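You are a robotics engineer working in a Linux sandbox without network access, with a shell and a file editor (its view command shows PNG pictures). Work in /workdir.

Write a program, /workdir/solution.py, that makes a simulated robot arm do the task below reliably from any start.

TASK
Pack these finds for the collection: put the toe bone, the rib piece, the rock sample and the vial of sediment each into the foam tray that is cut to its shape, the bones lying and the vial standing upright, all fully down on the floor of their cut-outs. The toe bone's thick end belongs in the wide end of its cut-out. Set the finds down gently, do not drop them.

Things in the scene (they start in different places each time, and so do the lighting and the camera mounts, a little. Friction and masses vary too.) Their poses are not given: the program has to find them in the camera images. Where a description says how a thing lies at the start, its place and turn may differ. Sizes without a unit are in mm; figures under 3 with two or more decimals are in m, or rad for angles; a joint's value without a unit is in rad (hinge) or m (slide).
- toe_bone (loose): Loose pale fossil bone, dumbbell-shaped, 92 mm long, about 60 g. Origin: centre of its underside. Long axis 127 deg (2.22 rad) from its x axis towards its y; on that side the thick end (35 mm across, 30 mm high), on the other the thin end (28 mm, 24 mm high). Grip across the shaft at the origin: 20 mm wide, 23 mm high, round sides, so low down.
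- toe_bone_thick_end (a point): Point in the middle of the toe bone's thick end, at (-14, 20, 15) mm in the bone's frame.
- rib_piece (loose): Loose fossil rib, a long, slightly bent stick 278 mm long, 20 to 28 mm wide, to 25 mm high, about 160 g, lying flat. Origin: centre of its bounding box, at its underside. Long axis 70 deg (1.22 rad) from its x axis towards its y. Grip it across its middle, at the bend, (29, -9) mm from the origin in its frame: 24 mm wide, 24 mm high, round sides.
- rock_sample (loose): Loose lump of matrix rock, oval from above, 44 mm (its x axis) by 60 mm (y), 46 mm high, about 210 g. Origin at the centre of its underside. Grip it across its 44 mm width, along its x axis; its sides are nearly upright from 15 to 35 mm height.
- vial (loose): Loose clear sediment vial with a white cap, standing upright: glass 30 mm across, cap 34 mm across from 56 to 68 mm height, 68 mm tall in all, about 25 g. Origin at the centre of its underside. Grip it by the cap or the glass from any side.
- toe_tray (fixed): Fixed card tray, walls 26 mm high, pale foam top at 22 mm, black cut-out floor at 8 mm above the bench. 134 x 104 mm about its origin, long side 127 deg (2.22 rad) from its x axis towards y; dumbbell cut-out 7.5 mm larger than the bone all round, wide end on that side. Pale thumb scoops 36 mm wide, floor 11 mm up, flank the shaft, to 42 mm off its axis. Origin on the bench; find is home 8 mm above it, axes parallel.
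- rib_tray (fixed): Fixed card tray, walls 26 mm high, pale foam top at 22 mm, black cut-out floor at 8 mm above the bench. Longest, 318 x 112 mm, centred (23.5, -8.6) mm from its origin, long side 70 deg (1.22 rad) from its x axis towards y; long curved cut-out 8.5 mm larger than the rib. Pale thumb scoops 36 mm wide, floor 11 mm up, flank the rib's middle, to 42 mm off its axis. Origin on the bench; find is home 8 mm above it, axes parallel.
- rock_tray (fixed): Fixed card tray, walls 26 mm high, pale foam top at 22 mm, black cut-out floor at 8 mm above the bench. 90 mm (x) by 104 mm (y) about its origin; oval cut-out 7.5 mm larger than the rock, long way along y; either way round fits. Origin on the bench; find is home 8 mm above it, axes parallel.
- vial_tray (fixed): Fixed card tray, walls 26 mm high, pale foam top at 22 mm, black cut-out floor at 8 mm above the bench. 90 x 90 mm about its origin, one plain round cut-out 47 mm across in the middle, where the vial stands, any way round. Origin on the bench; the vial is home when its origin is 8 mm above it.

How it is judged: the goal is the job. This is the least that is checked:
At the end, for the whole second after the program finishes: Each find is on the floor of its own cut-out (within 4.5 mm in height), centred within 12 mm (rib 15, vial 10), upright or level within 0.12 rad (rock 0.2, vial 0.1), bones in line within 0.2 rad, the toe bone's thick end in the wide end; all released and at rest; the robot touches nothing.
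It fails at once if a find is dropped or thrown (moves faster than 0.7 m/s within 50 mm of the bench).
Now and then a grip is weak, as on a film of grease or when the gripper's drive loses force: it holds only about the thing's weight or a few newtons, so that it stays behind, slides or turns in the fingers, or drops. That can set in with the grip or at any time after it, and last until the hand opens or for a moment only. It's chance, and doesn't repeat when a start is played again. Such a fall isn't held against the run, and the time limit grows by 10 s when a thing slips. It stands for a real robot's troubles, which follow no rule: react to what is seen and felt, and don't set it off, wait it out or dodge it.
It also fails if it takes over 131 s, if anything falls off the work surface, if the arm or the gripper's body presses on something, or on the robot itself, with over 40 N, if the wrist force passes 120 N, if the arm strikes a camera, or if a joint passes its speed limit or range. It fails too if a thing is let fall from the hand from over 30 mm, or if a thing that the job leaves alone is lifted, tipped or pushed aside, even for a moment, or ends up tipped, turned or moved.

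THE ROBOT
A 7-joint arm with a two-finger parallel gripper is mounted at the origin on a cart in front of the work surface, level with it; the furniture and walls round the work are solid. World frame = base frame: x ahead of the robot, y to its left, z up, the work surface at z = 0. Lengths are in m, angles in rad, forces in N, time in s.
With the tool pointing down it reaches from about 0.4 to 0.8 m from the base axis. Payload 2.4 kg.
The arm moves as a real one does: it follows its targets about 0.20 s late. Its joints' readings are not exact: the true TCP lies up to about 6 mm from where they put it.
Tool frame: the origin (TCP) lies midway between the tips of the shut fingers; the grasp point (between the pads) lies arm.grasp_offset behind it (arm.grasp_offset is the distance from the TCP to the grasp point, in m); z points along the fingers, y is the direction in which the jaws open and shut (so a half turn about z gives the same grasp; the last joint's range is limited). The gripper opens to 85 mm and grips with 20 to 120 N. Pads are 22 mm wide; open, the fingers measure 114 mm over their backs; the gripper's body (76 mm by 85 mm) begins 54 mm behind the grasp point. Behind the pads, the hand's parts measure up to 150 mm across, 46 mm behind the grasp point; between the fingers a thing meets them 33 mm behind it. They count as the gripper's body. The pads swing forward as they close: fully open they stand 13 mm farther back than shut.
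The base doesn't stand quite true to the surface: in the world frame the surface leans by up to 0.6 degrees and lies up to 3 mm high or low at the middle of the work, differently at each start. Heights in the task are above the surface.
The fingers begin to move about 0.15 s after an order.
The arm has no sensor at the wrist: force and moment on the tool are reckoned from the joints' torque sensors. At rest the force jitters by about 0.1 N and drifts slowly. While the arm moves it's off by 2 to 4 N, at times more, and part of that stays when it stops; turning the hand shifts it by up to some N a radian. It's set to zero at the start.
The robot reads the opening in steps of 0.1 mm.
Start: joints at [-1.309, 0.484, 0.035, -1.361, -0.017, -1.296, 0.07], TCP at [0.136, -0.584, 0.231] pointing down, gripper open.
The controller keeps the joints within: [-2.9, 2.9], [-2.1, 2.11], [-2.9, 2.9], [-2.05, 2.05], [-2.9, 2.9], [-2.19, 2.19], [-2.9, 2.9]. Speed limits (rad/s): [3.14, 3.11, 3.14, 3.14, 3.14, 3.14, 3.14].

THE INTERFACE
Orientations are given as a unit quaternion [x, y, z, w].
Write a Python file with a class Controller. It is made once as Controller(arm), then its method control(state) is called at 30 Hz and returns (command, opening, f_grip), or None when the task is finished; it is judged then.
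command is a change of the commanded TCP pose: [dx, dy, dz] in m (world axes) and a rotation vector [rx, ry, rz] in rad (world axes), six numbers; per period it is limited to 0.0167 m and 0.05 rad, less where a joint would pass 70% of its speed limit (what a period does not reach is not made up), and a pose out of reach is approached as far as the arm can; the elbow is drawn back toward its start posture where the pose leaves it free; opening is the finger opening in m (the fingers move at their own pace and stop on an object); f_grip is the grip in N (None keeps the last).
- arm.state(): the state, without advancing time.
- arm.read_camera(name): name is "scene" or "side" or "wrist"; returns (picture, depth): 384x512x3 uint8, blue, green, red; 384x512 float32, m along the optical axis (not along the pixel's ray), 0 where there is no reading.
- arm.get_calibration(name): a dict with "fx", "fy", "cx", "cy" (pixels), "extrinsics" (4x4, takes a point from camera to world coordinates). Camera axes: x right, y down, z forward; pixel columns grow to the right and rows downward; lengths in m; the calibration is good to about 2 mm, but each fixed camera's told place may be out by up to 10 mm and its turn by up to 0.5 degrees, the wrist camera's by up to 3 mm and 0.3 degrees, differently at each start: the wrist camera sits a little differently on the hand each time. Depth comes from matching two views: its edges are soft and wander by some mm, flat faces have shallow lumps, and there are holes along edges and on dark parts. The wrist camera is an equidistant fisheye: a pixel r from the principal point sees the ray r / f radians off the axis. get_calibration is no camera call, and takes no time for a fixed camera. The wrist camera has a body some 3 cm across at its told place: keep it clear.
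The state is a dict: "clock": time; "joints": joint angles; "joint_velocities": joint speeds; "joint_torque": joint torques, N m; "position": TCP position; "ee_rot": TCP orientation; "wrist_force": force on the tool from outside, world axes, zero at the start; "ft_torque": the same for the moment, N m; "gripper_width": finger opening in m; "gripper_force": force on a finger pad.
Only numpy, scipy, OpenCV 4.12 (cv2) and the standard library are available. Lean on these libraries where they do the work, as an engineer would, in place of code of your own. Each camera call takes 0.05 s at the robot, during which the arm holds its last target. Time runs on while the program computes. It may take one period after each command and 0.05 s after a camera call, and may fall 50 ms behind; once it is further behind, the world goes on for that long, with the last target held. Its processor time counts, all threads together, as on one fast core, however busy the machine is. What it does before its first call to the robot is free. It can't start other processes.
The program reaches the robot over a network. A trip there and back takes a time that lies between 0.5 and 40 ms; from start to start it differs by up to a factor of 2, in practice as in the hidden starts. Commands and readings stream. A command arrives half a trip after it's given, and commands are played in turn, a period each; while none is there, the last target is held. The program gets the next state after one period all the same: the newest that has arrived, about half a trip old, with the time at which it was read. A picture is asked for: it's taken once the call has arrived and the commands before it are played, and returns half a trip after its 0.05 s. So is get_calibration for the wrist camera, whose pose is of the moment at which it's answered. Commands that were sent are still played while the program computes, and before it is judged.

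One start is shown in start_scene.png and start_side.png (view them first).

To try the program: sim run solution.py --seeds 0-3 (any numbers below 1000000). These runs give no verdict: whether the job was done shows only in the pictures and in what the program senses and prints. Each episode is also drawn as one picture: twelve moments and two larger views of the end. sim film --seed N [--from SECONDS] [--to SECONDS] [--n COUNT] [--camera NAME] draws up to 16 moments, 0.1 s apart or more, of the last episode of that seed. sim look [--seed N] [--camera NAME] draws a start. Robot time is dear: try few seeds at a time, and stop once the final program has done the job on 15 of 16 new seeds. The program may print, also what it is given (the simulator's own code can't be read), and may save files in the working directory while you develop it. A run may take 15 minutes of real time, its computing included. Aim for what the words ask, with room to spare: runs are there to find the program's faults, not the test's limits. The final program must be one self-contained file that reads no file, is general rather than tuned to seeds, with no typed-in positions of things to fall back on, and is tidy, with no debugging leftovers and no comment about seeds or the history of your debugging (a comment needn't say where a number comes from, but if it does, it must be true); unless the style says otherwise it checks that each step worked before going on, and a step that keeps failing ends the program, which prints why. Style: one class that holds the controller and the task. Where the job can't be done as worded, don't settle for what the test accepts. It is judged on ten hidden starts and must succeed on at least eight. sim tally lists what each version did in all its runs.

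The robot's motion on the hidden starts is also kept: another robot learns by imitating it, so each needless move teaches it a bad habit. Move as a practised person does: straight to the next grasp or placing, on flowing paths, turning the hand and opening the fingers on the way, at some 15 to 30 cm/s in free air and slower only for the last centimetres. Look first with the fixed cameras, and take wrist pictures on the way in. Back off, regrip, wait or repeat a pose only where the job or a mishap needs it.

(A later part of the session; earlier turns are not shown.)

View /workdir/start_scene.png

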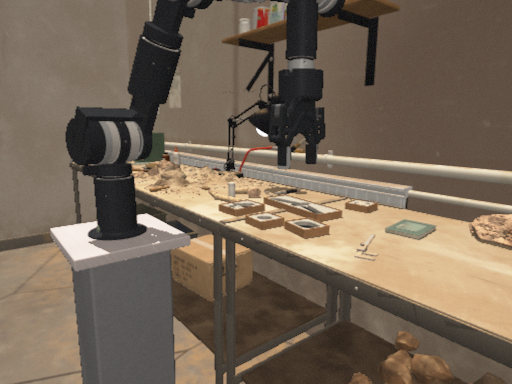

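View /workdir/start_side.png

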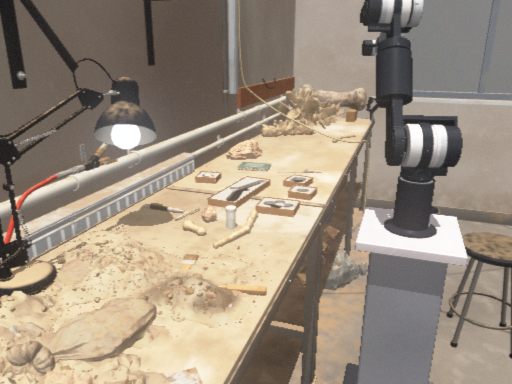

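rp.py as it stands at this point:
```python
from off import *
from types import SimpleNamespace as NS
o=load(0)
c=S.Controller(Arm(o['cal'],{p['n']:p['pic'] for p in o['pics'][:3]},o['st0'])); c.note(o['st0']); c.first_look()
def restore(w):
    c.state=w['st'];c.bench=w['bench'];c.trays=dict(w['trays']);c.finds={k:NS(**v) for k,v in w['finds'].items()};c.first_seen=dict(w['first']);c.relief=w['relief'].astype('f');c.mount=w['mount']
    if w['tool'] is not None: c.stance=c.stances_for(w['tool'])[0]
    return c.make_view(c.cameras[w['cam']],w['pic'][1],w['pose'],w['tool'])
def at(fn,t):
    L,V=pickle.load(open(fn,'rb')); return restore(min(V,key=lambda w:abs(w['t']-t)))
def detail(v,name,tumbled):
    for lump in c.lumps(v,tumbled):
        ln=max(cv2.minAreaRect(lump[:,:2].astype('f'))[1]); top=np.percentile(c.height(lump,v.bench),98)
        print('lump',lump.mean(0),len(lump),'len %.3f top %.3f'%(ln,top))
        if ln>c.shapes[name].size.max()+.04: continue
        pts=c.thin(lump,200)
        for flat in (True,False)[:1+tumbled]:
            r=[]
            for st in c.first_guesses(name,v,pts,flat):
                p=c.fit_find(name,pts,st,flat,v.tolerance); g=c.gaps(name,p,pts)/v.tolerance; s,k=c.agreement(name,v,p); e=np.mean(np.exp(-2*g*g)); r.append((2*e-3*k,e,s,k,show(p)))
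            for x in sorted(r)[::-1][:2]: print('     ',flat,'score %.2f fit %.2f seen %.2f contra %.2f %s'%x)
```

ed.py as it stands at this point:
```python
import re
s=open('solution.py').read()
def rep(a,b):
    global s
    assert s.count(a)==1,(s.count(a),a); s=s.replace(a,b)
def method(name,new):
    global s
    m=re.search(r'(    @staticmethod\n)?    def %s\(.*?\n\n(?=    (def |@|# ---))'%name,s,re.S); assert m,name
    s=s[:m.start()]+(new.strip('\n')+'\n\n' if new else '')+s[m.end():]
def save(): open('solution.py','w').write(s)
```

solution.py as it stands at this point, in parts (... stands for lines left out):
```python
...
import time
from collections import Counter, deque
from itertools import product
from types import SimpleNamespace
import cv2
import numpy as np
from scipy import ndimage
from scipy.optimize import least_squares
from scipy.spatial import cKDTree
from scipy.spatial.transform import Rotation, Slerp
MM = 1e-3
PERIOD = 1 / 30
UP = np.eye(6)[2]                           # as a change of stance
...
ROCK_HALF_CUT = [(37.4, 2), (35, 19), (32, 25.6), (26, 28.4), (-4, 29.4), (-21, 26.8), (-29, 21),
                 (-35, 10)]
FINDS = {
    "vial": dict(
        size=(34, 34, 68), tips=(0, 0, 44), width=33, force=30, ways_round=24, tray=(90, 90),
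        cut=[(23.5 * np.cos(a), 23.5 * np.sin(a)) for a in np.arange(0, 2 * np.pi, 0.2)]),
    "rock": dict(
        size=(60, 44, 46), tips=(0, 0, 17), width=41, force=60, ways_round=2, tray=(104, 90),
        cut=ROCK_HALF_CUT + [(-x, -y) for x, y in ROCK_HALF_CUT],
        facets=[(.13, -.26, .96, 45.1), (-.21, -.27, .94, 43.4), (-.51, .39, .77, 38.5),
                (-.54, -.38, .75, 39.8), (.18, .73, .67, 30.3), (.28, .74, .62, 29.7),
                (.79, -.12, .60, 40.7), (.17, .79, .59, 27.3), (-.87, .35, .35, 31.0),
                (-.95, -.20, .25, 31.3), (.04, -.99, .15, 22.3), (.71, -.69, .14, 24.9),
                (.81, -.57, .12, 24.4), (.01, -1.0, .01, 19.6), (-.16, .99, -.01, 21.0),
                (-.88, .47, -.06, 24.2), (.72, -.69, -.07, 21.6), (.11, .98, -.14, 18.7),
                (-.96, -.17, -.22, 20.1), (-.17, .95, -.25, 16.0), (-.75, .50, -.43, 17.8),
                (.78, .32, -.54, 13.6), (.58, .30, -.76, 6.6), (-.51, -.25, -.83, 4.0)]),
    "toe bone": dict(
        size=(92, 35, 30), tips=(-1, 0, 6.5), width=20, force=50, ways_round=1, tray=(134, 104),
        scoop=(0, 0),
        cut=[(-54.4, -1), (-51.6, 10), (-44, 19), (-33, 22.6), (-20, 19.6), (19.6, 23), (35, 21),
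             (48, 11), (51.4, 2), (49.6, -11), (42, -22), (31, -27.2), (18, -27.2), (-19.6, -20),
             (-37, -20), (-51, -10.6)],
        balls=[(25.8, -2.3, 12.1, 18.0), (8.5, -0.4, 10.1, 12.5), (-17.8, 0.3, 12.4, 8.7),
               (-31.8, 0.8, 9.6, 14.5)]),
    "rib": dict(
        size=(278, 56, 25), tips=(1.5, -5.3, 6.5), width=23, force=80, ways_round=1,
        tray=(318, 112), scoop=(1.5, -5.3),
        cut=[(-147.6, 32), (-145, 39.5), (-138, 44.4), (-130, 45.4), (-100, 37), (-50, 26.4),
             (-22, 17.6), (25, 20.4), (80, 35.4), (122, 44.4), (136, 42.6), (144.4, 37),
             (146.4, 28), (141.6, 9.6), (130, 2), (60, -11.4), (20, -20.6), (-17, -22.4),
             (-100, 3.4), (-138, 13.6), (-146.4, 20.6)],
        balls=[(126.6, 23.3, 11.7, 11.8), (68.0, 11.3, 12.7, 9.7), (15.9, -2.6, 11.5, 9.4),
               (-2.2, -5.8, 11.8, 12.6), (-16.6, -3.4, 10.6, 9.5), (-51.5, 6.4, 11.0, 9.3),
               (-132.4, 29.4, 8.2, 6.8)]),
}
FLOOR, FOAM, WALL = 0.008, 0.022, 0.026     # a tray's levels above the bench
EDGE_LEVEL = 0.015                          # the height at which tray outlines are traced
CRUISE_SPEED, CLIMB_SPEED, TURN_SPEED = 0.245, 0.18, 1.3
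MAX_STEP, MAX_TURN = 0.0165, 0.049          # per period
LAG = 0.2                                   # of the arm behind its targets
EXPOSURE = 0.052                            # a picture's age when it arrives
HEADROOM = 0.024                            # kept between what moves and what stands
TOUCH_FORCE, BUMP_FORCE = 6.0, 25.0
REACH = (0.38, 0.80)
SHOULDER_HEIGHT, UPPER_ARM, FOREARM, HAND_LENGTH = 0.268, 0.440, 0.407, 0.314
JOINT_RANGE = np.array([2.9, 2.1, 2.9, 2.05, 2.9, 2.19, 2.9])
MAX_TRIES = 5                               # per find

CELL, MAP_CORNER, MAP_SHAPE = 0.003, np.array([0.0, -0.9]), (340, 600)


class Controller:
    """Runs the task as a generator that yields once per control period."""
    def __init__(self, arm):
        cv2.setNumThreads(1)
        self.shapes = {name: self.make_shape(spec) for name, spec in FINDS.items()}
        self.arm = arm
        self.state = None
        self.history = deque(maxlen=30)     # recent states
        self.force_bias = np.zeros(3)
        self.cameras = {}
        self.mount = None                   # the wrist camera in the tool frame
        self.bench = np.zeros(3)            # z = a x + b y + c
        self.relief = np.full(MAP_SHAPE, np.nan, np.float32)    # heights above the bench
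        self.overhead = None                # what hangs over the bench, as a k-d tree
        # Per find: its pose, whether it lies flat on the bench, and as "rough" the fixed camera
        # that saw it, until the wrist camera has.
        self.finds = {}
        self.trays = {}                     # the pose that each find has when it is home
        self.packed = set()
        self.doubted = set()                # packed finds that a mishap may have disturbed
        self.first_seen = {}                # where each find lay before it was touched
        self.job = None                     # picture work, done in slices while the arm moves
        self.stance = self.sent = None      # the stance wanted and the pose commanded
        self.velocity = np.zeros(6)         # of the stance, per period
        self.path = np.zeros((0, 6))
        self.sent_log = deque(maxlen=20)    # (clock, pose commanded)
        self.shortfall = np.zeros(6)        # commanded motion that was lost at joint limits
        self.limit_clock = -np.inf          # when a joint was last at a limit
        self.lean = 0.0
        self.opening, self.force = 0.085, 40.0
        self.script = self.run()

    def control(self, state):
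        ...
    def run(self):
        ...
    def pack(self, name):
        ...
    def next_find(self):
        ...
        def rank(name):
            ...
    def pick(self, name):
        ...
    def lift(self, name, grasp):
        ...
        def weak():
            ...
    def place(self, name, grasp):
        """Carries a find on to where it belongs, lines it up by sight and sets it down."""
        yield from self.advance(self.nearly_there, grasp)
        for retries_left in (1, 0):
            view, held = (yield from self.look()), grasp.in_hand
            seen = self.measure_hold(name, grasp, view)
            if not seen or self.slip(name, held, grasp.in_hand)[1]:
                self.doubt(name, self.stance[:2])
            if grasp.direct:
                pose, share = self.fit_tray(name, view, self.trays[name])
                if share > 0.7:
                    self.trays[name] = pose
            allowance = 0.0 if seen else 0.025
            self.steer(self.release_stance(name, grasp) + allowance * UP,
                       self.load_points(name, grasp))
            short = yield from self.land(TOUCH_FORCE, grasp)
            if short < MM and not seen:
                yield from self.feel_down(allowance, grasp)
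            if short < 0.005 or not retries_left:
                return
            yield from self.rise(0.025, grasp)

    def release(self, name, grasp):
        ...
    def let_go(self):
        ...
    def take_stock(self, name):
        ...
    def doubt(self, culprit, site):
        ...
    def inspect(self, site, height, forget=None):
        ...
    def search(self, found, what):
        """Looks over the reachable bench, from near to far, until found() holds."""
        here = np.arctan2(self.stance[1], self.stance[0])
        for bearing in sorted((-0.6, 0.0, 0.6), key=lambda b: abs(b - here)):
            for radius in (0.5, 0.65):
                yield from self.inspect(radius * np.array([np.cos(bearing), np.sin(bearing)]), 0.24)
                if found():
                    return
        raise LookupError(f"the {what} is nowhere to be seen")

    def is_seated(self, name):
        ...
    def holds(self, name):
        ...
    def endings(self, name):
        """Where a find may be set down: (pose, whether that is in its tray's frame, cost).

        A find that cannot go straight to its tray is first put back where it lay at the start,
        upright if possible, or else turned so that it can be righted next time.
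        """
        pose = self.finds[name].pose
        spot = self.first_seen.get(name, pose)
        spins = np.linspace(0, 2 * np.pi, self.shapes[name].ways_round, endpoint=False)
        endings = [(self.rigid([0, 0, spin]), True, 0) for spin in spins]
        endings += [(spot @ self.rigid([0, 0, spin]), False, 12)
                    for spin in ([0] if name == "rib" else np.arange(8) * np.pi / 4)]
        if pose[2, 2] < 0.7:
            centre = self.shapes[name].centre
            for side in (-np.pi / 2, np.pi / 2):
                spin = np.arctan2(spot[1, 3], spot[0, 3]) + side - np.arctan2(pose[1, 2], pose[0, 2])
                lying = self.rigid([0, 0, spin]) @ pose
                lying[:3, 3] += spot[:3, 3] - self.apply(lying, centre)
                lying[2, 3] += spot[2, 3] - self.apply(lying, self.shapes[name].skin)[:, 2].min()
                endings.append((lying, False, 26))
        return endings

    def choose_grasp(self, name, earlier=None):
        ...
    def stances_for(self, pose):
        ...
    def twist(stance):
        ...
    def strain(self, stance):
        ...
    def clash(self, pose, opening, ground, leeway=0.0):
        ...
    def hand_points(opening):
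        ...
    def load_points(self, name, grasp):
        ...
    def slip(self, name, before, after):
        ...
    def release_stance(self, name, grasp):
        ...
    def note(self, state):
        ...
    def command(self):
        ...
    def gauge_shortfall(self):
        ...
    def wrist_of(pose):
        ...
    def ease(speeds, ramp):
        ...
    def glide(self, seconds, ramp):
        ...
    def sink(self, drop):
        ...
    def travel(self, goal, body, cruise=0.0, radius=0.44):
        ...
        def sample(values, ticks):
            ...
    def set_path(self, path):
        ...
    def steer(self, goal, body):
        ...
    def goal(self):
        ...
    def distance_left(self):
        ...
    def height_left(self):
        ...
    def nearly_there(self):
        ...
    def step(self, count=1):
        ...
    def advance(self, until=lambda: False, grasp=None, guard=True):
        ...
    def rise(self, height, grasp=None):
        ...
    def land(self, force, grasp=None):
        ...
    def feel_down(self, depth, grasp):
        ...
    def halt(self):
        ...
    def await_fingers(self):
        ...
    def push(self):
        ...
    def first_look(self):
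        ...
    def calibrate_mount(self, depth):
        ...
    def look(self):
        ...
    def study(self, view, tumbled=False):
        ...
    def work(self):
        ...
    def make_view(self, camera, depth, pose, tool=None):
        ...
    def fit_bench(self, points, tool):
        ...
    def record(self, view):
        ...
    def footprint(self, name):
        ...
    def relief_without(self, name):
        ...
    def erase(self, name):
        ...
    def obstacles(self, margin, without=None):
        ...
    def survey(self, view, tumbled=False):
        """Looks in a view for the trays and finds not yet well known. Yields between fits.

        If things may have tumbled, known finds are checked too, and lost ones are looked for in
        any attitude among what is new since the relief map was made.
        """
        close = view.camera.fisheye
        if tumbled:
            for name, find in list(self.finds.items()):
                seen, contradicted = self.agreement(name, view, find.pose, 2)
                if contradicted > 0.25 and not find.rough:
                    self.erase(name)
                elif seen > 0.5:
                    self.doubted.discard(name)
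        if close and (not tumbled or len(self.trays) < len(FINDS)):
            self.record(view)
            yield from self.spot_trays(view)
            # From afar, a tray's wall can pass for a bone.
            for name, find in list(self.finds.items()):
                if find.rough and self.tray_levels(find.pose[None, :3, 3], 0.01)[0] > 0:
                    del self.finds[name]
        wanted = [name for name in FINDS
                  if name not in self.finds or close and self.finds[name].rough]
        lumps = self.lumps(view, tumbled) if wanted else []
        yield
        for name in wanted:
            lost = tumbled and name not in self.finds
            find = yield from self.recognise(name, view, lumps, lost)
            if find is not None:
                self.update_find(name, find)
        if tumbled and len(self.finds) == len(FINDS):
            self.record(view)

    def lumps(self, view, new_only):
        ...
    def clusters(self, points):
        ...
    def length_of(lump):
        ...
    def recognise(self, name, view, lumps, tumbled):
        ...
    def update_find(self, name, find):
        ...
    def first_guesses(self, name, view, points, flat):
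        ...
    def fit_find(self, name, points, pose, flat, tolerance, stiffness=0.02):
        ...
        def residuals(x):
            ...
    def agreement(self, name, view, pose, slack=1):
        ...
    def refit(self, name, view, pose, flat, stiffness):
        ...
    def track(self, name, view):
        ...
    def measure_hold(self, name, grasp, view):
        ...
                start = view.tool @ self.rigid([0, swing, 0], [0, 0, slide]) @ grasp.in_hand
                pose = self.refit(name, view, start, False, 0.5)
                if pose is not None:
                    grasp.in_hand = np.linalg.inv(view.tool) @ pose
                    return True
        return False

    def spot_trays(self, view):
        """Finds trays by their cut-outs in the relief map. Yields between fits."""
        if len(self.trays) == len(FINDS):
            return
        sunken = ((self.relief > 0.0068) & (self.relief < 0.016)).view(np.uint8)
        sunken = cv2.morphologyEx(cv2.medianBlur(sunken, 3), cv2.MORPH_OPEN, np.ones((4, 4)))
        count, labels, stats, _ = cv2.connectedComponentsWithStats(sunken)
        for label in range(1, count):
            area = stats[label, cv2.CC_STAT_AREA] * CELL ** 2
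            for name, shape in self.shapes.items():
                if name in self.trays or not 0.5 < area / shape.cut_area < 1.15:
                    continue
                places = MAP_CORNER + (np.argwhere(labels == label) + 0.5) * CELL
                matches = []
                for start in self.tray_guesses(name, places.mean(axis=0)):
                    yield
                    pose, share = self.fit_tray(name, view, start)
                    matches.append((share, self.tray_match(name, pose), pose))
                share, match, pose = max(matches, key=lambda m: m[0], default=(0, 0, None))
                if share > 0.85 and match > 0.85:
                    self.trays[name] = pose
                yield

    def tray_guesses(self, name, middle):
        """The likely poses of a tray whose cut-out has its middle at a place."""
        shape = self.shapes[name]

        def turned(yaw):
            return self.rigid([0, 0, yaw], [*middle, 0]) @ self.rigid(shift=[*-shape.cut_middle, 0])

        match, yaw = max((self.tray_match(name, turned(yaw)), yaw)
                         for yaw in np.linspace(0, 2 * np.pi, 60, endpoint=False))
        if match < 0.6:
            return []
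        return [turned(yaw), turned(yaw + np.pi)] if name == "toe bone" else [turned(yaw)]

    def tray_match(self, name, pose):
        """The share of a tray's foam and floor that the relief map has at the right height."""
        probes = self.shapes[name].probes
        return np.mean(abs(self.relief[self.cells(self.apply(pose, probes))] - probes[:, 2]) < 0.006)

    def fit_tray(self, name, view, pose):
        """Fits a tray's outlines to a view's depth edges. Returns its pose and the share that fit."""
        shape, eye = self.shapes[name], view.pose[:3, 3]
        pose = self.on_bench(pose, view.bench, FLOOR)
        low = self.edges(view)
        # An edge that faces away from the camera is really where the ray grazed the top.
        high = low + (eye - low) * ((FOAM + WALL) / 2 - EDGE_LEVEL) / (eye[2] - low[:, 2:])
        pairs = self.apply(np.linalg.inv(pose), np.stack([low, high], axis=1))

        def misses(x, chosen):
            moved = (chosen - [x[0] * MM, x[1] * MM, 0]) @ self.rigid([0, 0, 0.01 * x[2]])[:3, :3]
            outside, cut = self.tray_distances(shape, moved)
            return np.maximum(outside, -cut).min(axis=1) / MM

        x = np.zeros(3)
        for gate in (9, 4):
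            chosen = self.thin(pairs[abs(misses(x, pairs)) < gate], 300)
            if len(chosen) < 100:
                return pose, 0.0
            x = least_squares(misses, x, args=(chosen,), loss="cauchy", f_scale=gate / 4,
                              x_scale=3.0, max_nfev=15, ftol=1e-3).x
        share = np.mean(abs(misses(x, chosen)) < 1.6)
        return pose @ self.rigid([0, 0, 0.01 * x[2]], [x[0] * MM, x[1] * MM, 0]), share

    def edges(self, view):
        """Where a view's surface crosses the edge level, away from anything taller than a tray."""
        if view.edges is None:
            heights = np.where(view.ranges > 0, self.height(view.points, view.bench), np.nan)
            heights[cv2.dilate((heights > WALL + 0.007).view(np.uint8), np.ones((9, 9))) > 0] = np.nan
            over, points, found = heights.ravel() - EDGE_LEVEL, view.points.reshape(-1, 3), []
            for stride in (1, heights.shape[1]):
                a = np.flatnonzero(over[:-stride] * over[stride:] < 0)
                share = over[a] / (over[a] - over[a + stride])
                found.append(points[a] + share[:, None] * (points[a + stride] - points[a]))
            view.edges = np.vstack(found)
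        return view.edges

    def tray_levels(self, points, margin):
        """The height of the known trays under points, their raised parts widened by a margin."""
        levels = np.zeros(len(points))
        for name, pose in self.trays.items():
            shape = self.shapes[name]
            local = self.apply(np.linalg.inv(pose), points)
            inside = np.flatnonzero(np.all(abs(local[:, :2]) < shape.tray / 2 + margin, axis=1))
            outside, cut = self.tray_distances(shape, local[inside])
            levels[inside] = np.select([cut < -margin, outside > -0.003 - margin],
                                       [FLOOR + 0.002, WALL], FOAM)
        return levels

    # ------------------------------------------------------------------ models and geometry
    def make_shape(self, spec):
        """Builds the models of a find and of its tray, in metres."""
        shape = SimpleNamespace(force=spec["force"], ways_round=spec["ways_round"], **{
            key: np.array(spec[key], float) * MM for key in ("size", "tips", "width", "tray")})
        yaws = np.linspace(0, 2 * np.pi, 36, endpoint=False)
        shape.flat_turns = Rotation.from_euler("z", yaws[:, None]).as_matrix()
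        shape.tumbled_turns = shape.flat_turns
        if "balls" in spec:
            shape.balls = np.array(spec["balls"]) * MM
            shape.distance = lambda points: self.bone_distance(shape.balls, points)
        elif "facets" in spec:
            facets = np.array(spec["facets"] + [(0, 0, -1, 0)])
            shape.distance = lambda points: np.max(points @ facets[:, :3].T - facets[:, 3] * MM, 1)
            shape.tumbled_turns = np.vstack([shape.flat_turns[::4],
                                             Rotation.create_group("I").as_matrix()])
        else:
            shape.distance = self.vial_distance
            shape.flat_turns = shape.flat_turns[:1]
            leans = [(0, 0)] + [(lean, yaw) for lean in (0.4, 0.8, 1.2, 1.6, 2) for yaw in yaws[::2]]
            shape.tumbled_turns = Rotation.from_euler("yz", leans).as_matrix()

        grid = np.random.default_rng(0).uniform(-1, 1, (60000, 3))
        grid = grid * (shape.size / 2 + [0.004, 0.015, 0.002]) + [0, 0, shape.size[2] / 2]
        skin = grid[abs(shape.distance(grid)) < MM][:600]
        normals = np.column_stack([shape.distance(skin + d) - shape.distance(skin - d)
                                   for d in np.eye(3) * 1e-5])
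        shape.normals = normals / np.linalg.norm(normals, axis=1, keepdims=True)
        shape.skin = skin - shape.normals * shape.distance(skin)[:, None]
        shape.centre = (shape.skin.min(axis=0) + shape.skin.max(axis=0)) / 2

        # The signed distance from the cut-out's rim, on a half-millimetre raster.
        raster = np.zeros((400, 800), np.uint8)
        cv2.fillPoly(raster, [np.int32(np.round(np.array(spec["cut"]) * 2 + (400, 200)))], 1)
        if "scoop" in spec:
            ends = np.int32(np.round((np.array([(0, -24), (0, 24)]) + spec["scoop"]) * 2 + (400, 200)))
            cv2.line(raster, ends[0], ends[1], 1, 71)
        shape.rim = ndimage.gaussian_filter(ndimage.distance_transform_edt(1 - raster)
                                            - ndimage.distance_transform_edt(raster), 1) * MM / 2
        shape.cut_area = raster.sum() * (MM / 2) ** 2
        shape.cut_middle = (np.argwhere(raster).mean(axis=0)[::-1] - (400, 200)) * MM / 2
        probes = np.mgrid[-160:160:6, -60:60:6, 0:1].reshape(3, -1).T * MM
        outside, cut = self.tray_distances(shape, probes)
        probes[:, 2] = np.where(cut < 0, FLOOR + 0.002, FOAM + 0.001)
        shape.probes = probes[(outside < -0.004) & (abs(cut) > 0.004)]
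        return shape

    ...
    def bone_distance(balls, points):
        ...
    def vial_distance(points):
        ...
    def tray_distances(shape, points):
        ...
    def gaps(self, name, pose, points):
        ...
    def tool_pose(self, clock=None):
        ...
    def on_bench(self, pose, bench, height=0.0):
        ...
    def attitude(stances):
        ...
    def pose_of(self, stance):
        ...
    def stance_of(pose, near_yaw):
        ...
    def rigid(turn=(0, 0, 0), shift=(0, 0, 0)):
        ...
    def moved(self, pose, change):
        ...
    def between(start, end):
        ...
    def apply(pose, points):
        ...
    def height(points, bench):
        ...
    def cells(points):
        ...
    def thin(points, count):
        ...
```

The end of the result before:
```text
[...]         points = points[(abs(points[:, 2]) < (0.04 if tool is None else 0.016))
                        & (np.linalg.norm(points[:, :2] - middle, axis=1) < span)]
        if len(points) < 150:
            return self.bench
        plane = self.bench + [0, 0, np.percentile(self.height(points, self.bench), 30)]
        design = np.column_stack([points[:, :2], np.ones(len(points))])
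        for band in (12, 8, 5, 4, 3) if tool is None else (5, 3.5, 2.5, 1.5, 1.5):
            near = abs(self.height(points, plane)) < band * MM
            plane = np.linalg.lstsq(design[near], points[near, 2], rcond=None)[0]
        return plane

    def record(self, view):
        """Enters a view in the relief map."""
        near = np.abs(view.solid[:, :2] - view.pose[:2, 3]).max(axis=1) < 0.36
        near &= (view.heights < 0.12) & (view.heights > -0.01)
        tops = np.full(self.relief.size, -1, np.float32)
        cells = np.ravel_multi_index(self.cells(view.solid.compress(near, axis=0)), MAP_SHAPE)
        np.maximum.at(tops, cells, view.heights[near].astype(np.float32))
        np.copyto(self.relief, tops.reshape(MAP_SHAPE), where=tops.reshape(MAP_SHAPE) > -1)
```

```bash
cd /workdir; cat > v8.py <<'E'
from rp import *
import os
for f in sorted(glob.glob('d/r_*.pkl'),key=os.path.getmtime):
    if os.path.getsize(f)<3e7: continue
    L,V=pickle.load(open(f,'rb')); T=V[-1]['trays']['toe bone']; i=next(i for i,w in enumerate(V) if 'toe bone' in w['trays'])-1; out=[]
    for j in (i,i+1):
        v=restore(V[j]); out.append('%.2f/%.2f'%(c.fit_tray('toe bone',v,T)[1],c.fit_tray('toe bone',v,T@c.rigid([0,0,np.pi]))[1]))
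    j=next(i for i,w in enumerate(V) if 'toe bone' in w['finds'] and not w['finds']['toe bone']['rough']); P=V[j]['finds']['toe bone']['pose']; v=restore(V[j-1]); c.trays=V[j]['trays']
    l=c.thin(min(c.lumps(v,False),key=lambda l:np.linalg.norm(l.mean(0)-P[:3,3])),200)
    for a in (0,np.pi):
        p=c.fit_find('toe bone',l,P@c.rigid([0,0,a]),True,.003); g=c.gaps('toe bone',p,l)/.003; s,k=c.agreement('toe bone',v,p); out.append('bone %.2f (seen %.2f)'%(2*np.mean(np.exp(-2*g*g))-3*k,s))
    print(f,*out,[next(i for i,w in enumerate(V) if n in w['trays'])-2 for n in S.FINDS])
E
OPENBLAS_NUM_THREADS=1 python3 v8.py; python3 pl.py d/r_829357030.pkl
```

View /workdir/a.png

```text
d/r_73794511.pkl 0.86/0.72 0.81/0.78 bone 1.75 (seen 0.78) bone 0.45 (seen 0.48) [2, 4, 3, 4]
d/r_74449657.pkl 0.89/0.74 0.82/0.72 bone 1.72 (seen 1.00) bone -0.62 (seen 0.31) [4, 2, 3, 3]
d/r_151013850.pkl 0.93/0.82 0.88/0.79 bone 1.77 (seen 0.99) bone -0.89 (seen 0.33) [3, 3, 2, 3]
d/r_169335428.pkl 0.89/0.83 0.91/0.79 bone 1.55 (seen 0.98) bone 0.15 (seen 0.56) [4, 3, 1, 4]
d/r_176553449.pkl 0.94/0.85 0.92/0.80 bone 1.75 (seen 0.99) bone -0.12 (seen 0.64) [4, 3, 2, 3]
d/r_179775345.pkl 0.91/0.82 0.87/0.75 bone 1.52 (seen 0.96) bone -1.44 (seen 0.25) [1, 4, 3, 3]
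d/r_221966570.pkl 0.89/0.76 0.83/0.81 bone 1.72 (seen 0.99) bone -0.53 (seen 0.53) [1, 2, 4, 3]
d/r_815416977.pkl 0.96/0.83 0.90/0.83 bone 1.76 (seen 0.76) bone -0.01 (seen 0.40) [4, 3, 2, 3]
d/r_829357030.pkl 0.94/0.79 0.90/0.81 bone 1.62 (seen 0.97) bone -0.25 (seen 0.48) [2, 3, 5, 4]
d/r_829385969.pkl 0.88/0.75 0.86/0.77 bone 1.75 (seen 1.00) bone -0.32 (seen 0.39) [3, 2, 5, 4]
d/r_879061188.pkl 0.88/0.80 0.90/0.82 bone 1.51 (seen 0.74) bone 0.36 (seen 0.55) [3, 2, 4, 4]
d/r_177576177.pkl 0.95/0.84 0.91/0.82 bone 1.68 (seen 0.71) bone 0.62 (seen 0.47) [3, 4, 2, 4]
d/r_143753143.pkl 0.89/0.78 0.90/0.79 bone 1.57 (seen 0.95) bone -0.21 (seen 0.51) [4, 4, 3, 4]
d/r_255770911.pkl 0.86/0.80 0.77/0.78 bone 1.65 (seen 0.99) bone 0.00 (seen 0.64) [3, 2, 6, 4]
```

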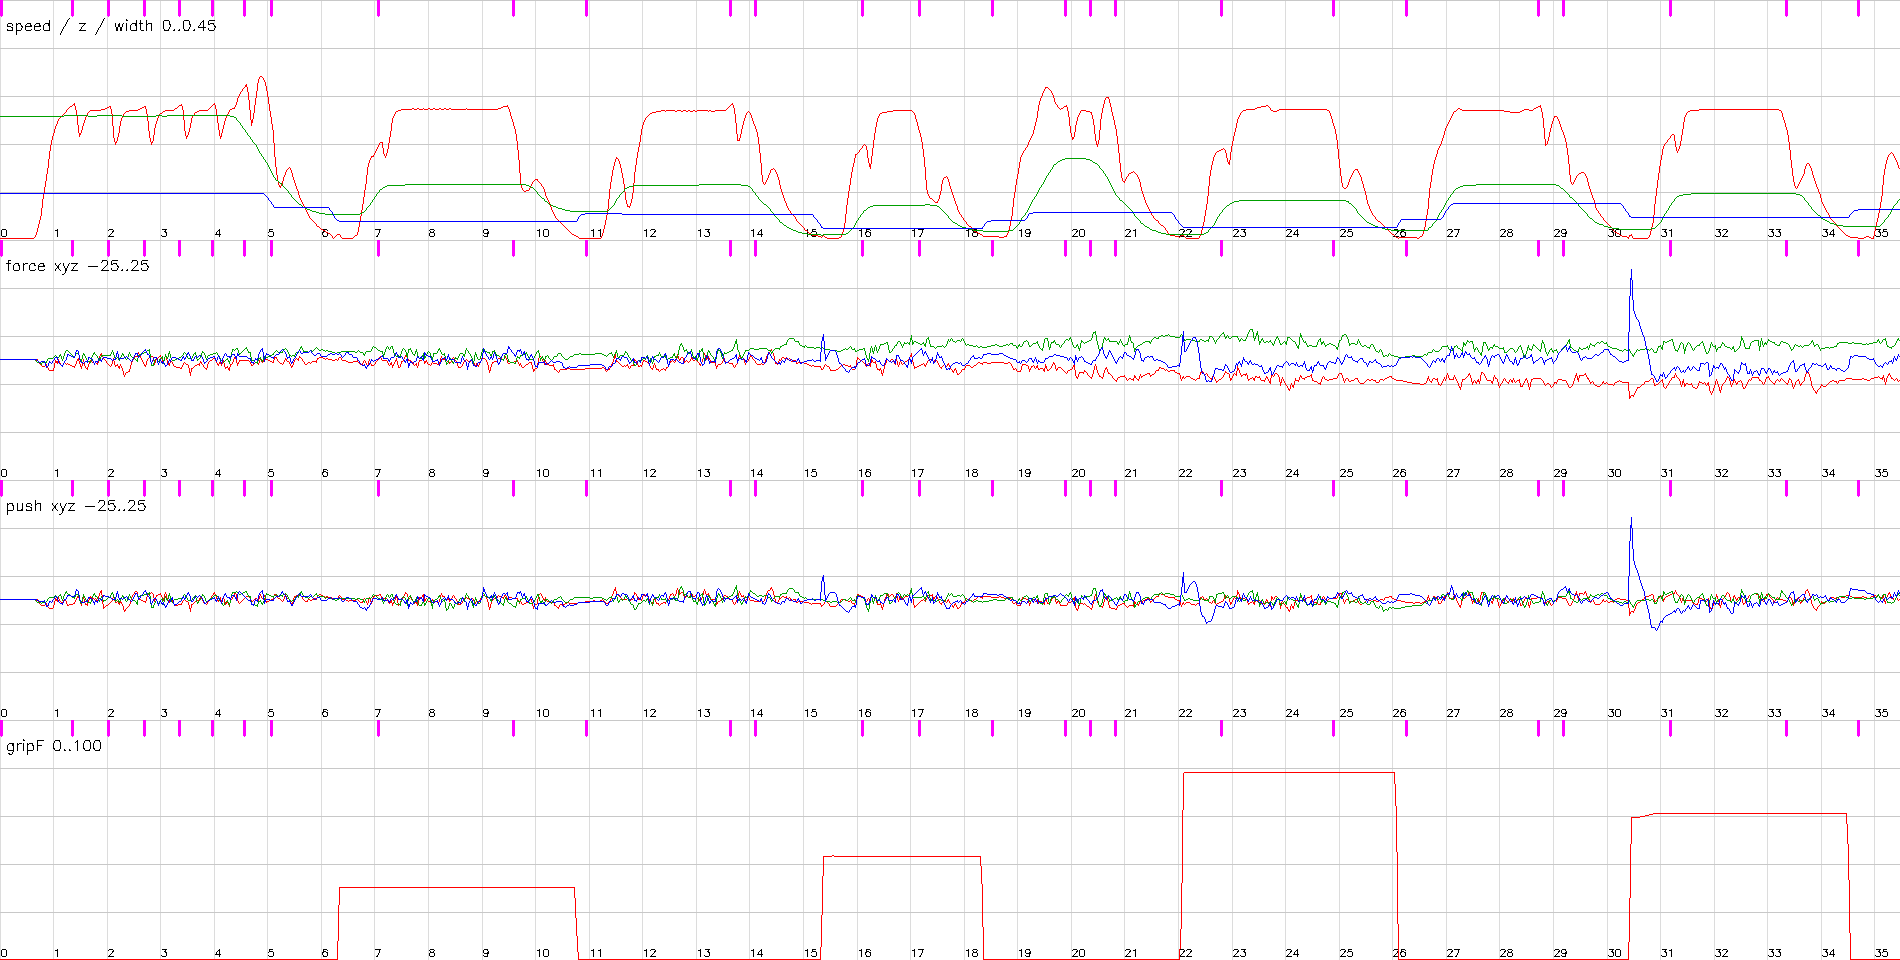

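```bash
cd /workdir; cat > e8.py <<'E'
from ed import *
import ed
method('spot_trays','''
    def spot_trays(self, view):
        """Finds trays by their cut-outs in the relief map. Yields between fits."""
        sunken = ((self.relief > 0.0068) & (self.relief < 0.016)).view(np.uint8)
        sunken = cv2.morphologyEx(cv2.medianBlur(sunken, 3), cv2.MORPH_OPEN, np.ones((4, 4)))
        count, labels, stats, middles = cv2.connectedComponentsWithStats(sunken)
        for label, name in product(range(1, count), FINDS):
            area = stats[label, cv2.CC_STAT_AREA] * CELL**2
            if name in self.trays or not 0.5 < area / self.shapes[name].cut_area < 1.15:
                continue
            yield
            pose = self.guess_tray(name, MAP_CORNER + (middles[label, ::-1] + 0.5) * CELL)
            if self.tray_match(name, pose) > 0.6:
                yield
                pose = self.fit_tray(name, view, pose)
                if pose is not None and self.tray_match(name, pose) > 0.85:
                    self.trays[name] = pose

    def orient_toe_tray(self, view):
        """Lets the rim seen in this view, with that in earlier ones, vote on the wide end."""
        shape, pose = self.shapes["toe bone"], self.trays["toe bone"]
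        edges = self.apply(np.linalg.inv(pose), self.edges(view))
        as_is, turned = (abs(self.edge_misses(shape, edges * way)) for way in (1, -1))
        telling = (np.minimum(as_is, turned) < 0.003) & (abs(as_is - turned) > 0.001)
        self.toe_tray_votes += np.sum((turned - as_is)[telling])
        if self.toe_tray_votes < 0:
            self.trays["toe bone"] = pose @ self.rigid([0, 0, np.pi])
            self.toe_tray_votes *= -1
''')
method('tray_guesses','''
    def guess_tray(self, name, middle):
        """The likeliest pose of a tray whose cut-out has its middle at a place."""
        offset = self.rigid(shift=[*-self.shapes[name].cut_middle, 0])
        return max((self.rigid([0, 0, yaw], [*middle, 0]) @ offset
                    for yaw in np.linspace(0, 2 * np.pi, 60, endpoint=False)),
                   key=lambda pose: self.tray_match(name, pose))
''')
method('fit_tray','''
    def fit_tray(self, name, view, pose):
        """Fits a tray's outlines to a view's depth edges. Returns None if they do not fit."""
        shape, pose = self.shapes[name], self.on_bench(pose, view.bench, FLOOR)
        edges = self.apply(np.linalg.inv(pose), self.edges(view))

        def motion(x):
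            return self.rigid([0, 0, 0.01 * x[2]], [x[0] * MM, x[1] * MM, 0])

        def misses(x, chosen):
            return self.edge_misses(shape, self.apply(motion(x), chosen)) / MM

        x = np.zeros(3)
        for gate in (9, 4):
            chosen = self.thin(edges[abs(misses(x, edges)) < gate], 300)
            if len(chosen) < 100:
                return None
            x = least_squares(misses, x, args=(chosen,), loss="cauchy", f_scale=gate / 4,
                              x_scale=3.0, max_nfev=15, ftol=1e-3).x
        good = np.mean(abs(misses(x, chosen)) < 1.6) > 0.72
        return pose @ np.linalg.inv(motion(x)) if good else None

    def edge_misses(self, shape, edges):
        """Signed distances of edges, in a tray's frame, from its nearest outline."""
        outside, cut = self.tray_distances(shape, edges)
        return np.maximum(outside, -cut).min(axis=1)
''')
method('edges','''
    def edges(self, view):
        """Where a view's surface crosses the edge level, away from anything taller than a tray.

        Each edge is a pair of points on its ray: one at that level, right for a wall that faces
        the camera, and one at the trays' top, right for a wall that faces away.
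        """
        if view.edges is None:
            heights = np.where(view.ranges > 0, self.height(view.points, view.bench), np.nan)
            tall = cv2.dilate((heights > WALL + 0.007).view(np.uint8), np.ones((9, 9)))
            over = np.where(tall > 0, np.nan, heights - EDGE_LEVEL).ravel()
            points, found = view.points.reshape(-1, 3), []
            for stride in (1, heights.shape[1]):
                a = np.flatnonzero(over[:-stride] * over[stride:] < 0)
                share = over[a] / (over[a] - over[a + stride])
                found.append(points[a] + share[:, None] * (points[a + stride] - points[a]))
            low, eye = np.vstack(found), view.pose[:3, 3]
            high = low + (eye - low) * ((FOAM + WALL) / 2 - EDGE_LEVEL) / (eye[2] - low[:, 2:])
            view.edges = np.stack([low, high], axis=1)
        return view.edges
''')
rep('''                pose, share = self.fit_tray(name, view, self.trays[name])
                if share > 0.7:
''','''                pose = self.fit_tray(name, view, self.trays[name])
                if pose is not None:
''')
rep('''            yield from self.spot_trays(view)
''','''            if len(self.trays) < len(FINDS):
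                yield from self.spot_trays(view)
            if "toe bone" in self.trays and not self.first_seen:
                yield
                self.orient_toe_tray(view)
''')
rep('''        shape, pose = self.shapes["toe bone"], self.trays["toe bone"]
        edges = self.apply(np.linalg.inv(pose), self.edges(view))
''','''        shape, pose = self.shapes["toe bone"], self.trays["toe bone"]
        fitted = self.fit_tray("toe bone", view, pose, least=0.5)
        if fitted is None:
            return
        edges = self.apply(np.linalg.inv(fitted), self.edges(view))
''')
rep("def fit_tray(self, name, view, pose):","def fit_tray(self, name, view, pose, least=0.72):");rep("< 1.6) > 0.72","< 1.6) > least")
rep("Returns None if they do not fit.","Returns None if too few fit.")
rep("        self.packed = set()\n","        self.toe_tray_votes = 0.0           # in favour of the way round it is taken to lie\n        self.packed = set()\n")
rep("MAX_TRIES = 5","MAX_TRIES = 6")
save()
E
python3 e8.py; cat > v9.py <<'E'
from rp import *
import os
for f in sorted(glob.glob('d/r_*.pkl'),key=os.path.getmtime):
    if os.path.getsize(f)<3e7: continue
    L,V=pickle.load(open(f,'rb')); TT=V[-1]['trays']; T=TT['toe bone']; out=[]; W=[w for w in V[2:] if not w['first']]
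    for w in W:
        v=restore(w); r=[]
        for a in (0,np.pi):
            c.trays={'toe bone':T@c.rigid([0,0,a])}; c.toe_tray_votes=10; c.orient_toe_tray(v); r.append((c.toe_tray_votes-10)*1e3)
        if any(r): out.append('%d/%d'%tuple(r))
    tr={};rel=np.full(S.MAP_SHAPE,np.nan,'f');c.toe_tray_votes=0;when={}
    for i,w in enumerate(W):
        v=restore(w); c.trays=tr;c.relief=rel; deque(c.survey(v)); [when.setdefault(n,i) for n in tr]
    e=lambda n:np.linalg.inv(TT[n])@tr[n]
    print(' '.join(out).ljust(48),[(when[n],round(float(np.hypot(*e(n)[:2,3]))*1e3,1),round(float(np.arctan2(e(n)[1,0],e(n)[0,0])),2)) if n in tr else None for n in S.FINDS])
E
OPENBLAS_NUM_THREADS=1 python3 v9.py
```

```text
289/-281 293/-277 368/-342 181/-148              [(1, 0.8, 0.01), (2, 0.4, -0.0), (2, 1.1, 0.0), (2, 0.3, 0.0)]
250/-247 338/-326 260/-253                       [(3, 0.9, 0.01), (0, 1.5, -0.01), (1, 3.8, 0.01), (2, 2.3, 0.0)]
297/-296 364/-358 247/-239                       [(2, 1.3, 0.0), (2, 1.1, 0.0), (0, 2.1, -0.01), (2, 1.2, -0.0)]
281/-277 361/-360 354/-341                       [(3, 2.1, 0.0), (2, 1.0, -0.0), (0, 2.7, -0.0), (2, 0.8, -0.0)]
315/-303 365/-344 355/-332 -8/11                 [(3, 0.8, -0.0), (1, 1.6, 3.14), (1, 1.8, 0.0), (2, 0.8, -0.01)]
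132/-135 334/-324 372/-368 176/-155              [(0, 4.0, 0.01), (3, 2.9, 0.0), (2, 5.0, 0.0), (2, 3.2, -0.01)]
258/-247 342/-332 317/-312                       [(0, 1.3, 0.01), (1, 0.6, -0.01), (2, 2.5, 0.0), (2, 1.3, 0.0)]
196/-186 406/-400 309/-289 183/-169              [(3, 2.2, -3.13), (2, 1.2, -0.0), (1, 0.9, 0.0), (2, 0.8, -0.0)]
67/-50 285/-274 357/-340 286/-285 71/-31         [(0, 1.4, 1.57), (2, 0.0, -0.0), (3, 2.6, -0.0), (3, 2.6, -0.0)]
29/-16 258/-247 439/-429 549/-525                [(2, 0.5, 0.01), (1, 1.4, -0.01), (3, 1.3, -0.0), (3, 0.3, 0.0)]
156/-142 312/-284 357/-348 186/-168              [(2, 2.9, 0.0), (0, 4.4, -0.01), (3, 1.9, 0.01), (2, 1.4, -0.0)]
243/-241 350/-336 365/-350 110/-94               [(1, 0.6, 3.14), (3, 2.5, -0.01), (1, 1.3, 0.01), (3, 1.3, -0.01)]
142/-121 295/-288 330/-309 182/-178              [(3, 2.2, 3.13), (3, 2.9, -0.0), (2, 5.3, -0.01), (3, 2.7, 0.01)]
61/-58 128/-123 254/-253 192/-185                [(2, 1.2, -0.01), (1, 2.2, -0.01), (5, 2.9, 0.01), (3, 3.4, 0.01)]
```

```bash
cd /workdir; sed -i 's/if "toe bone" in self.trays and not self.first_seen:/if "toe bone" in self.trays and "toe bone" not in self.first_seen:/' solution.py; awk 'length>100{print FNR": "$0}' solution.py; python3 - <<'E'
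import re
s=open('solution.py').read()
print([n for n in re.findall(r'def (\w+)',s)+re.findall(r'\b[A-Z_]{3,}\b',s) if len(re.findall(r'\b%s\b'%n,s))<2])
E
sed -n '/def survey/,/def first_guesses/p' solution.py
```

```text
391:                 spin = np.arctan2(spot[1, 3], spot[0, 3]) + side - np.arctan2(pose[1, 2], pose[0, 2])
457:         bend = np.arccos(np.clip((span**2 + FOREARM**2 - UPPER_ARM**2) / (2 * span * FOREARM), -1, 1))
795:         smooth = cv2.erode(smooth.view(np.uint8), cv2.getStructuringElement(cv2.MORPH_CROSS, (3, 3)))
1097:         return np.mean(abs(self.relief[self.cells(self.apply(pose, probes))] - probes[:, 2]) < 0.006)
1177:             leans = [(0, 0)] + [(lean, yaw) for lean in (0.4, 0.8, 1.2, 1.6, 2) for yaw in yaws[::2]]
1193:             ends = np.int32(np.round((np.array([(0, -24), (0, 24)]) + spec["scoop"]) * 2 + (400, 200)))
1212:         gaps = np.sqrt(np.einsum("nki,nki->nk", offsets, offsets)) - first[:, 3] - along * span[:, 3]
1238:             position = [np.interp(clock, clocks, [state["position"][axis] for state in self.history])
1254:         return tilt * Rotation.from_quat(np.stack([np.cos(half_yaw), np.sin(half_yaw), zero, zero], -1))
['__init__', 'TCP', 'MORPH_CROSS', 'MORPH_ELLIPSE', 'MORPH_OPEN', 'CC_STAT_AREA']
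    def survey(self, view, tumbled=False):
        """Looks in a view for the trays and finds not yet well known. Yields between fits.

        If things may have tumbled, known finds are checked too, and lost ones are looked for in
        any attitude among what is new since the relief map was made.
        """
        close = view.camera.fisheye
        if tumbled:
            for name, find in list(self.finds.items()):
                seen, contradicted = self.agreement(name, view, find.pose, 2)
                if contradicted > 0.25 and not find.rough:
                    self.erase(name)
                elif seen > 0.5:
                    self.doubted.discard(name)
        if close and (not tumbled or len(self.trays) < len(FINDS)):
            self.record(view)
            if len(self.trays) < len(FINDS):
                yield from self.spot_trays(view)
            if "toe bone" in self.trays and "toe bone" not in self.first_seen:
                yield
                self.orient_toe_tray(view)
            # From afar, a tray's wall can pass for a bone.
            for name, find in list(self.finds.items()):
                if find.rough and self.tray_levels(find.pose[None, :3, 3], 0.01)[0] > 0:
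                    del self.finds[name]
        wanted = [name for name in FINDS
                  if name not in self.finds or close and self.finds[name].rough]
        lumps = self.lumps(view, tumbled) if wanted else []
        yield
        for name in wanted:
            lost = tumbled and name not in self.finds
            find = yield from self.recognise(name, view, lumps, lost)
            if find is not None:
                self.update_find(name, find)
        if tumbled and len(self.finds) == len(FINDS):
            self.record(view)

    def lumps(self, view, new_only):
        """Clusters of points that stand on the bench or on a tray, within reach."""
        radii = np.hypot(view.solid[:, 0], view.solid[:, 1])
        raised = (view.heights > (0.008 if view.camera.fisheye else 0.011)) & (view.heights < 0.11)
        raised &= (radii > REACH[0] - 0.08) & (radii < REACH[1] + 0.1)
        points, heights = view.solid[raised], view.heights[raised]
        below = self.tray_levels(points, 0.004)
        if new_only:
            below = np.maximum(below, self.obstacles(0.003)[self.cells(points)])
        lumps = self.clusters(points[heights > below + 0.004])
        # A find that touches low clutter stands apart from it a little higher up.
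        lumps += [part for lump in lumps
                  for part in self.clusters(lump[self.height(lump, view.bench) > 0.017])
                  if self.length_of(part) < 0.7 * self.length_of(lump)]
        lumps = [lump for lump in lumps if np.hypot(*lump[:, :2].mean(axis=0)) < REACH[1]]
        return sorted(lumps, key=len, reverse=True)

    def clusters(self, points):
        """Groups of points that hang together when seen from above."""
        mask, cells = np.zeros(MAP_SHAPE, np.uint8), self.cells(points)
        mask[cells] = 1
        labels = cv2.connectedComponents(cv2.dilate(mask, np.ones((3, 3))))[1][cells]
        return [points[labels == label] for label in np.flatnonzero(np.bincount(labels) > 40)]

    @staticmethod
    def length_of(lump):
        return max(cv2.minAreaRect(lump[:, :2].astype(np.float32))[1])

    def recognise(self, name, view, lumps, tumbled):
        """The best match of a find's model among the lumps, if any is good. Yields between fits."""
        shape, close = self.shapes[name], view.camera.fisheye
        best, best_score = None, 1.3 if close else 1.2
        shortest = shape.size[0] * (0.7 if name == "rib" else 0.5)  # the rib's bend must show
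        for flat, lump in product((True, False) if tumbled else (True,), lumps):
            top = np.percentile(self.height(lump, view.bench), 98)
            if (not shortest < self.length_of(lump) < shape.size.max() + 0.03
                    or flat and abs(top - shape.size[2]) > 1.3 * view.tolerance):
                continue
            points = self.thin(lump, 200)
            for pose in self.first_guesses(name, view, points, flat):
                if not flat and best_score > 1.55:
                    break
                for _ in range(1 if flat else 2):
                    pose = self.fit_find(name, points, pose, flat, view.tolerance)
                    yield
                gaps = self.gaps(name, pose, points) / view.tolerance
                seen, contradicted = self.agreement(name, view, pose)
                score = (2 * np.mean(np.exp(-2 * gaps**2)) - (3 if close else 1.5) * contradicted
                         - (0 if flat else 0.15))
                sunk = self.height(self.apply(pose, shape.skin), view.bench).min() < -0.005
                if seen > (0.4 if flat and close else 0.5) and score > best_score and not sunk:
                    best_score = score
                    best = SimpleNamespace(pose=pose, flat=flat, rough=None)
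        if best is not None and not close:
            best.pose, best.rough = self.on_bench(best.pose, self.bench), view.camera
        return best

    def update_find(self, name, find):
        """Takes in a new sighting. A fixed camera's error on one find holds for the others too."""
        old, self.finds[name] = self.finds.get(name), find
        if old is not None:
            error = find.pose[:3, 3] - old.pose[:3, 3]
            for other in self.finds.values():
                if other.rough and other.rough is old.rough and np.linalg.norm(error) < 0.03:
                    other.pose[:3, 3] += error
        if self.is_seated(name):
            self.packed.add(name)

    def first_guesses(self, name, view, points, flat):
```

```bash
cd /workdir; cat > e9.py <<'E'
from ed import *
rep('''            for side in (-np.pi / 2, np.pi / 2):
                spin = np.arctan2(spot[1, 3], spot[0, 3]) + side - np.arctan2(pose[1, 2], pose[0, 2])
''','''            outward = np.arctan2(spot[1, 3], spot[0, 3]) - np.arctan2(pose[1, 2], pose[0, 2])
            for spin in (outward - np.pi / 2, outward + np.pi / 2):
''')
rep("        bend = np.arccos(np.clip((span**2 + FOREARM**2 - UPPER_ARM**2) / (2 * span * FOREARM), -1, 1))\n","        cosine = (span**2 + FOREARM**2 - UPPER_ARM**2) / (2 * span * FOREARM)\n        bend = np.arccos(np.clip(cosine, -1, 1))\n")
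rep("        smooth = cv2.erode(smooth.view(np.uint8), cv2.getStructuringElement(cv2.MORPH_CROSS, (3, 3)))\n","        cross = cv2.getStructuringElement(cv2.MORPH_CROSS, (3, 3))\n        smooth = cv2.erode(smooth.view(np.uint8), cross)\n")
rep("        return np.mean(abs(self.relief[self.cells(self.apply(pose, probes))] - probes[:, 2]) < 0.006)","        heights = self.relief[self.cells(self.apply(pose, probes))]\n        return np.mean(abs(heights - probes[:, 2]) < 0.006)")
rep("[(0, 0)] + [(lean, yaw) for lean in (0.4, 0.8, 1.2, 1.6, 2) for yaw in yaws[::2]]","[(0, 0), *product((0.4, 0.8, 1.2, 1.6, 2.0), yaws[::2])]")
rep('''        raster = np.zeros((400, 800), np.uint8)
        cv2.fillPoly(raster, [np.int32(np.round(np.array(spec["cut"]) * 2 + (400, 200)))], 1)''','''        def pixels(places):
            return np.int32(np.round(np.array(places) * 2 + (400, 200)))

        raster = np.zeros((400, 800), np.uint8)
        cv2.fillPoly(raster, [pixels(spec["cut"])], 1)''')
rep('''np.int32(np.round((np.array([(0, -24), (0, 24)]) + spec["scoop"]) * 2 + (400, 200)))''','''pixels(np.add(spec["scoop"], [(0, -24), (0, 24)]))''')
rep('''        gaps = np.sqrt(np.einsum("nki,nki->nk", offsets, offsets)) - first[:, 3] - along * span[:, 3]
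''','''        radii = first[:, 3] + along * span[:, 3]
        gaps = np.sqrt(np.einsum("nki,nki->nk", offsets, offsets)) - radii
''')
rep("        return tilt * Rotation.from_quat(np.stack([np.cos(half_yaw), np.sin(half_yaw), zero, zero], -1))","        down = Rotation.from_quat(np.stack([np.cos(half_yaw), np.sin(half_yaw), zero, zero], -1))\n        return tilt * down")
rep('''        """Looks over the reachable bench, from near to far, until found() holds."""''','''        """Looks over the reachable bench, starting near the hand, until found() holds."""''')
save()
E
python3 e9.py; time sim run solution.py --seeds 100-103 | tee -a final.log
cat > ends.py <<'E'
import cv2,numpy as np,re,sys
fs=re.findall(r'/workdir/pics/\S+png',open('final.log').read())[-int(sys.argv[1]):]; T=[]
for f in fs:
    I=cv2.imread(f); a=I[675:,:600].copy(); b=cv2.resize(I[825:975,780:1020],(720,450),interpolation=cv2.INTER_CUBIC); cv2.putText(a,f.split('_')[-1],(100,20),0,.7,(0,255,255),2); T.append(np.hstack([a,b]))
A=np.vstack([np.hstack(T[i:i+2]) for i in range(0,len(T),2)]); cv2.imwrite('a.png',cv2.resize(A,None,fx=.76,fy=.76,interpolation=cv2.INTER_AREA))
E
python3 ends.py 4
```

View /workdir/a.png

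```text
seed 100: ran (40.37 s, 0.21 s of it while the program computed)
  peaks (forces smoothed over 0.04 s; joint_speed as a share of its limit): {'wrist_N': 15.24, 'joint_speed': 0.56}
  printed:
    27.6 s, toe bone: it is slipping in the fingers.
    31.5 s, toe bone: the grip is weak.
    All four finds are seated in their trays.
seed 101: ran (37.24 s, 0.05 s of it while the program computed)
  peaks (forces smoothed over 0.04 s; joint_speed as a share of its limit): {'wrist_N': 13.49, 'joint_speed': 0.54}
  printed:
    6.8 s, vial: the grip is weak.
    All four finds are seated in their trays.
seed 102: ran (34.77 s, 0.09 s of it while the program computed)
  peaks (forces smoothed over 0.04 s; joint_speed as a share of its limit): {'wrist_N': 9.95, 'joint_speed': 0.27}
  printed:
    All four finds are seated in their trays.
seed 103: ran (40.45 s, 0.09 s of it while the program computed)
  peaks (forces smoothed over 0.04 s; joint_speed as a share of its limit): {'wrist_N': 13.39, 'joint_speed': 0.51}
  printed:
    20.0 s, rib: the grip is weak.
    23.1 s, rib: the grip is weak.
    All four finds are seated in their trays.
seed 100 drawn, picture: /workdir/pics/film_56_100.png
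seed 101 drawn, picture: /workdir/pics/film_56_101.png
seed 102 drawn, picture: /workdir/pics/film_56_102.png
seed 103 drawn, picture: /workdir/pics/film_56_103.png
4 run

real	4m15.197s
user	0m0.039s
sys	0m0.026s
```

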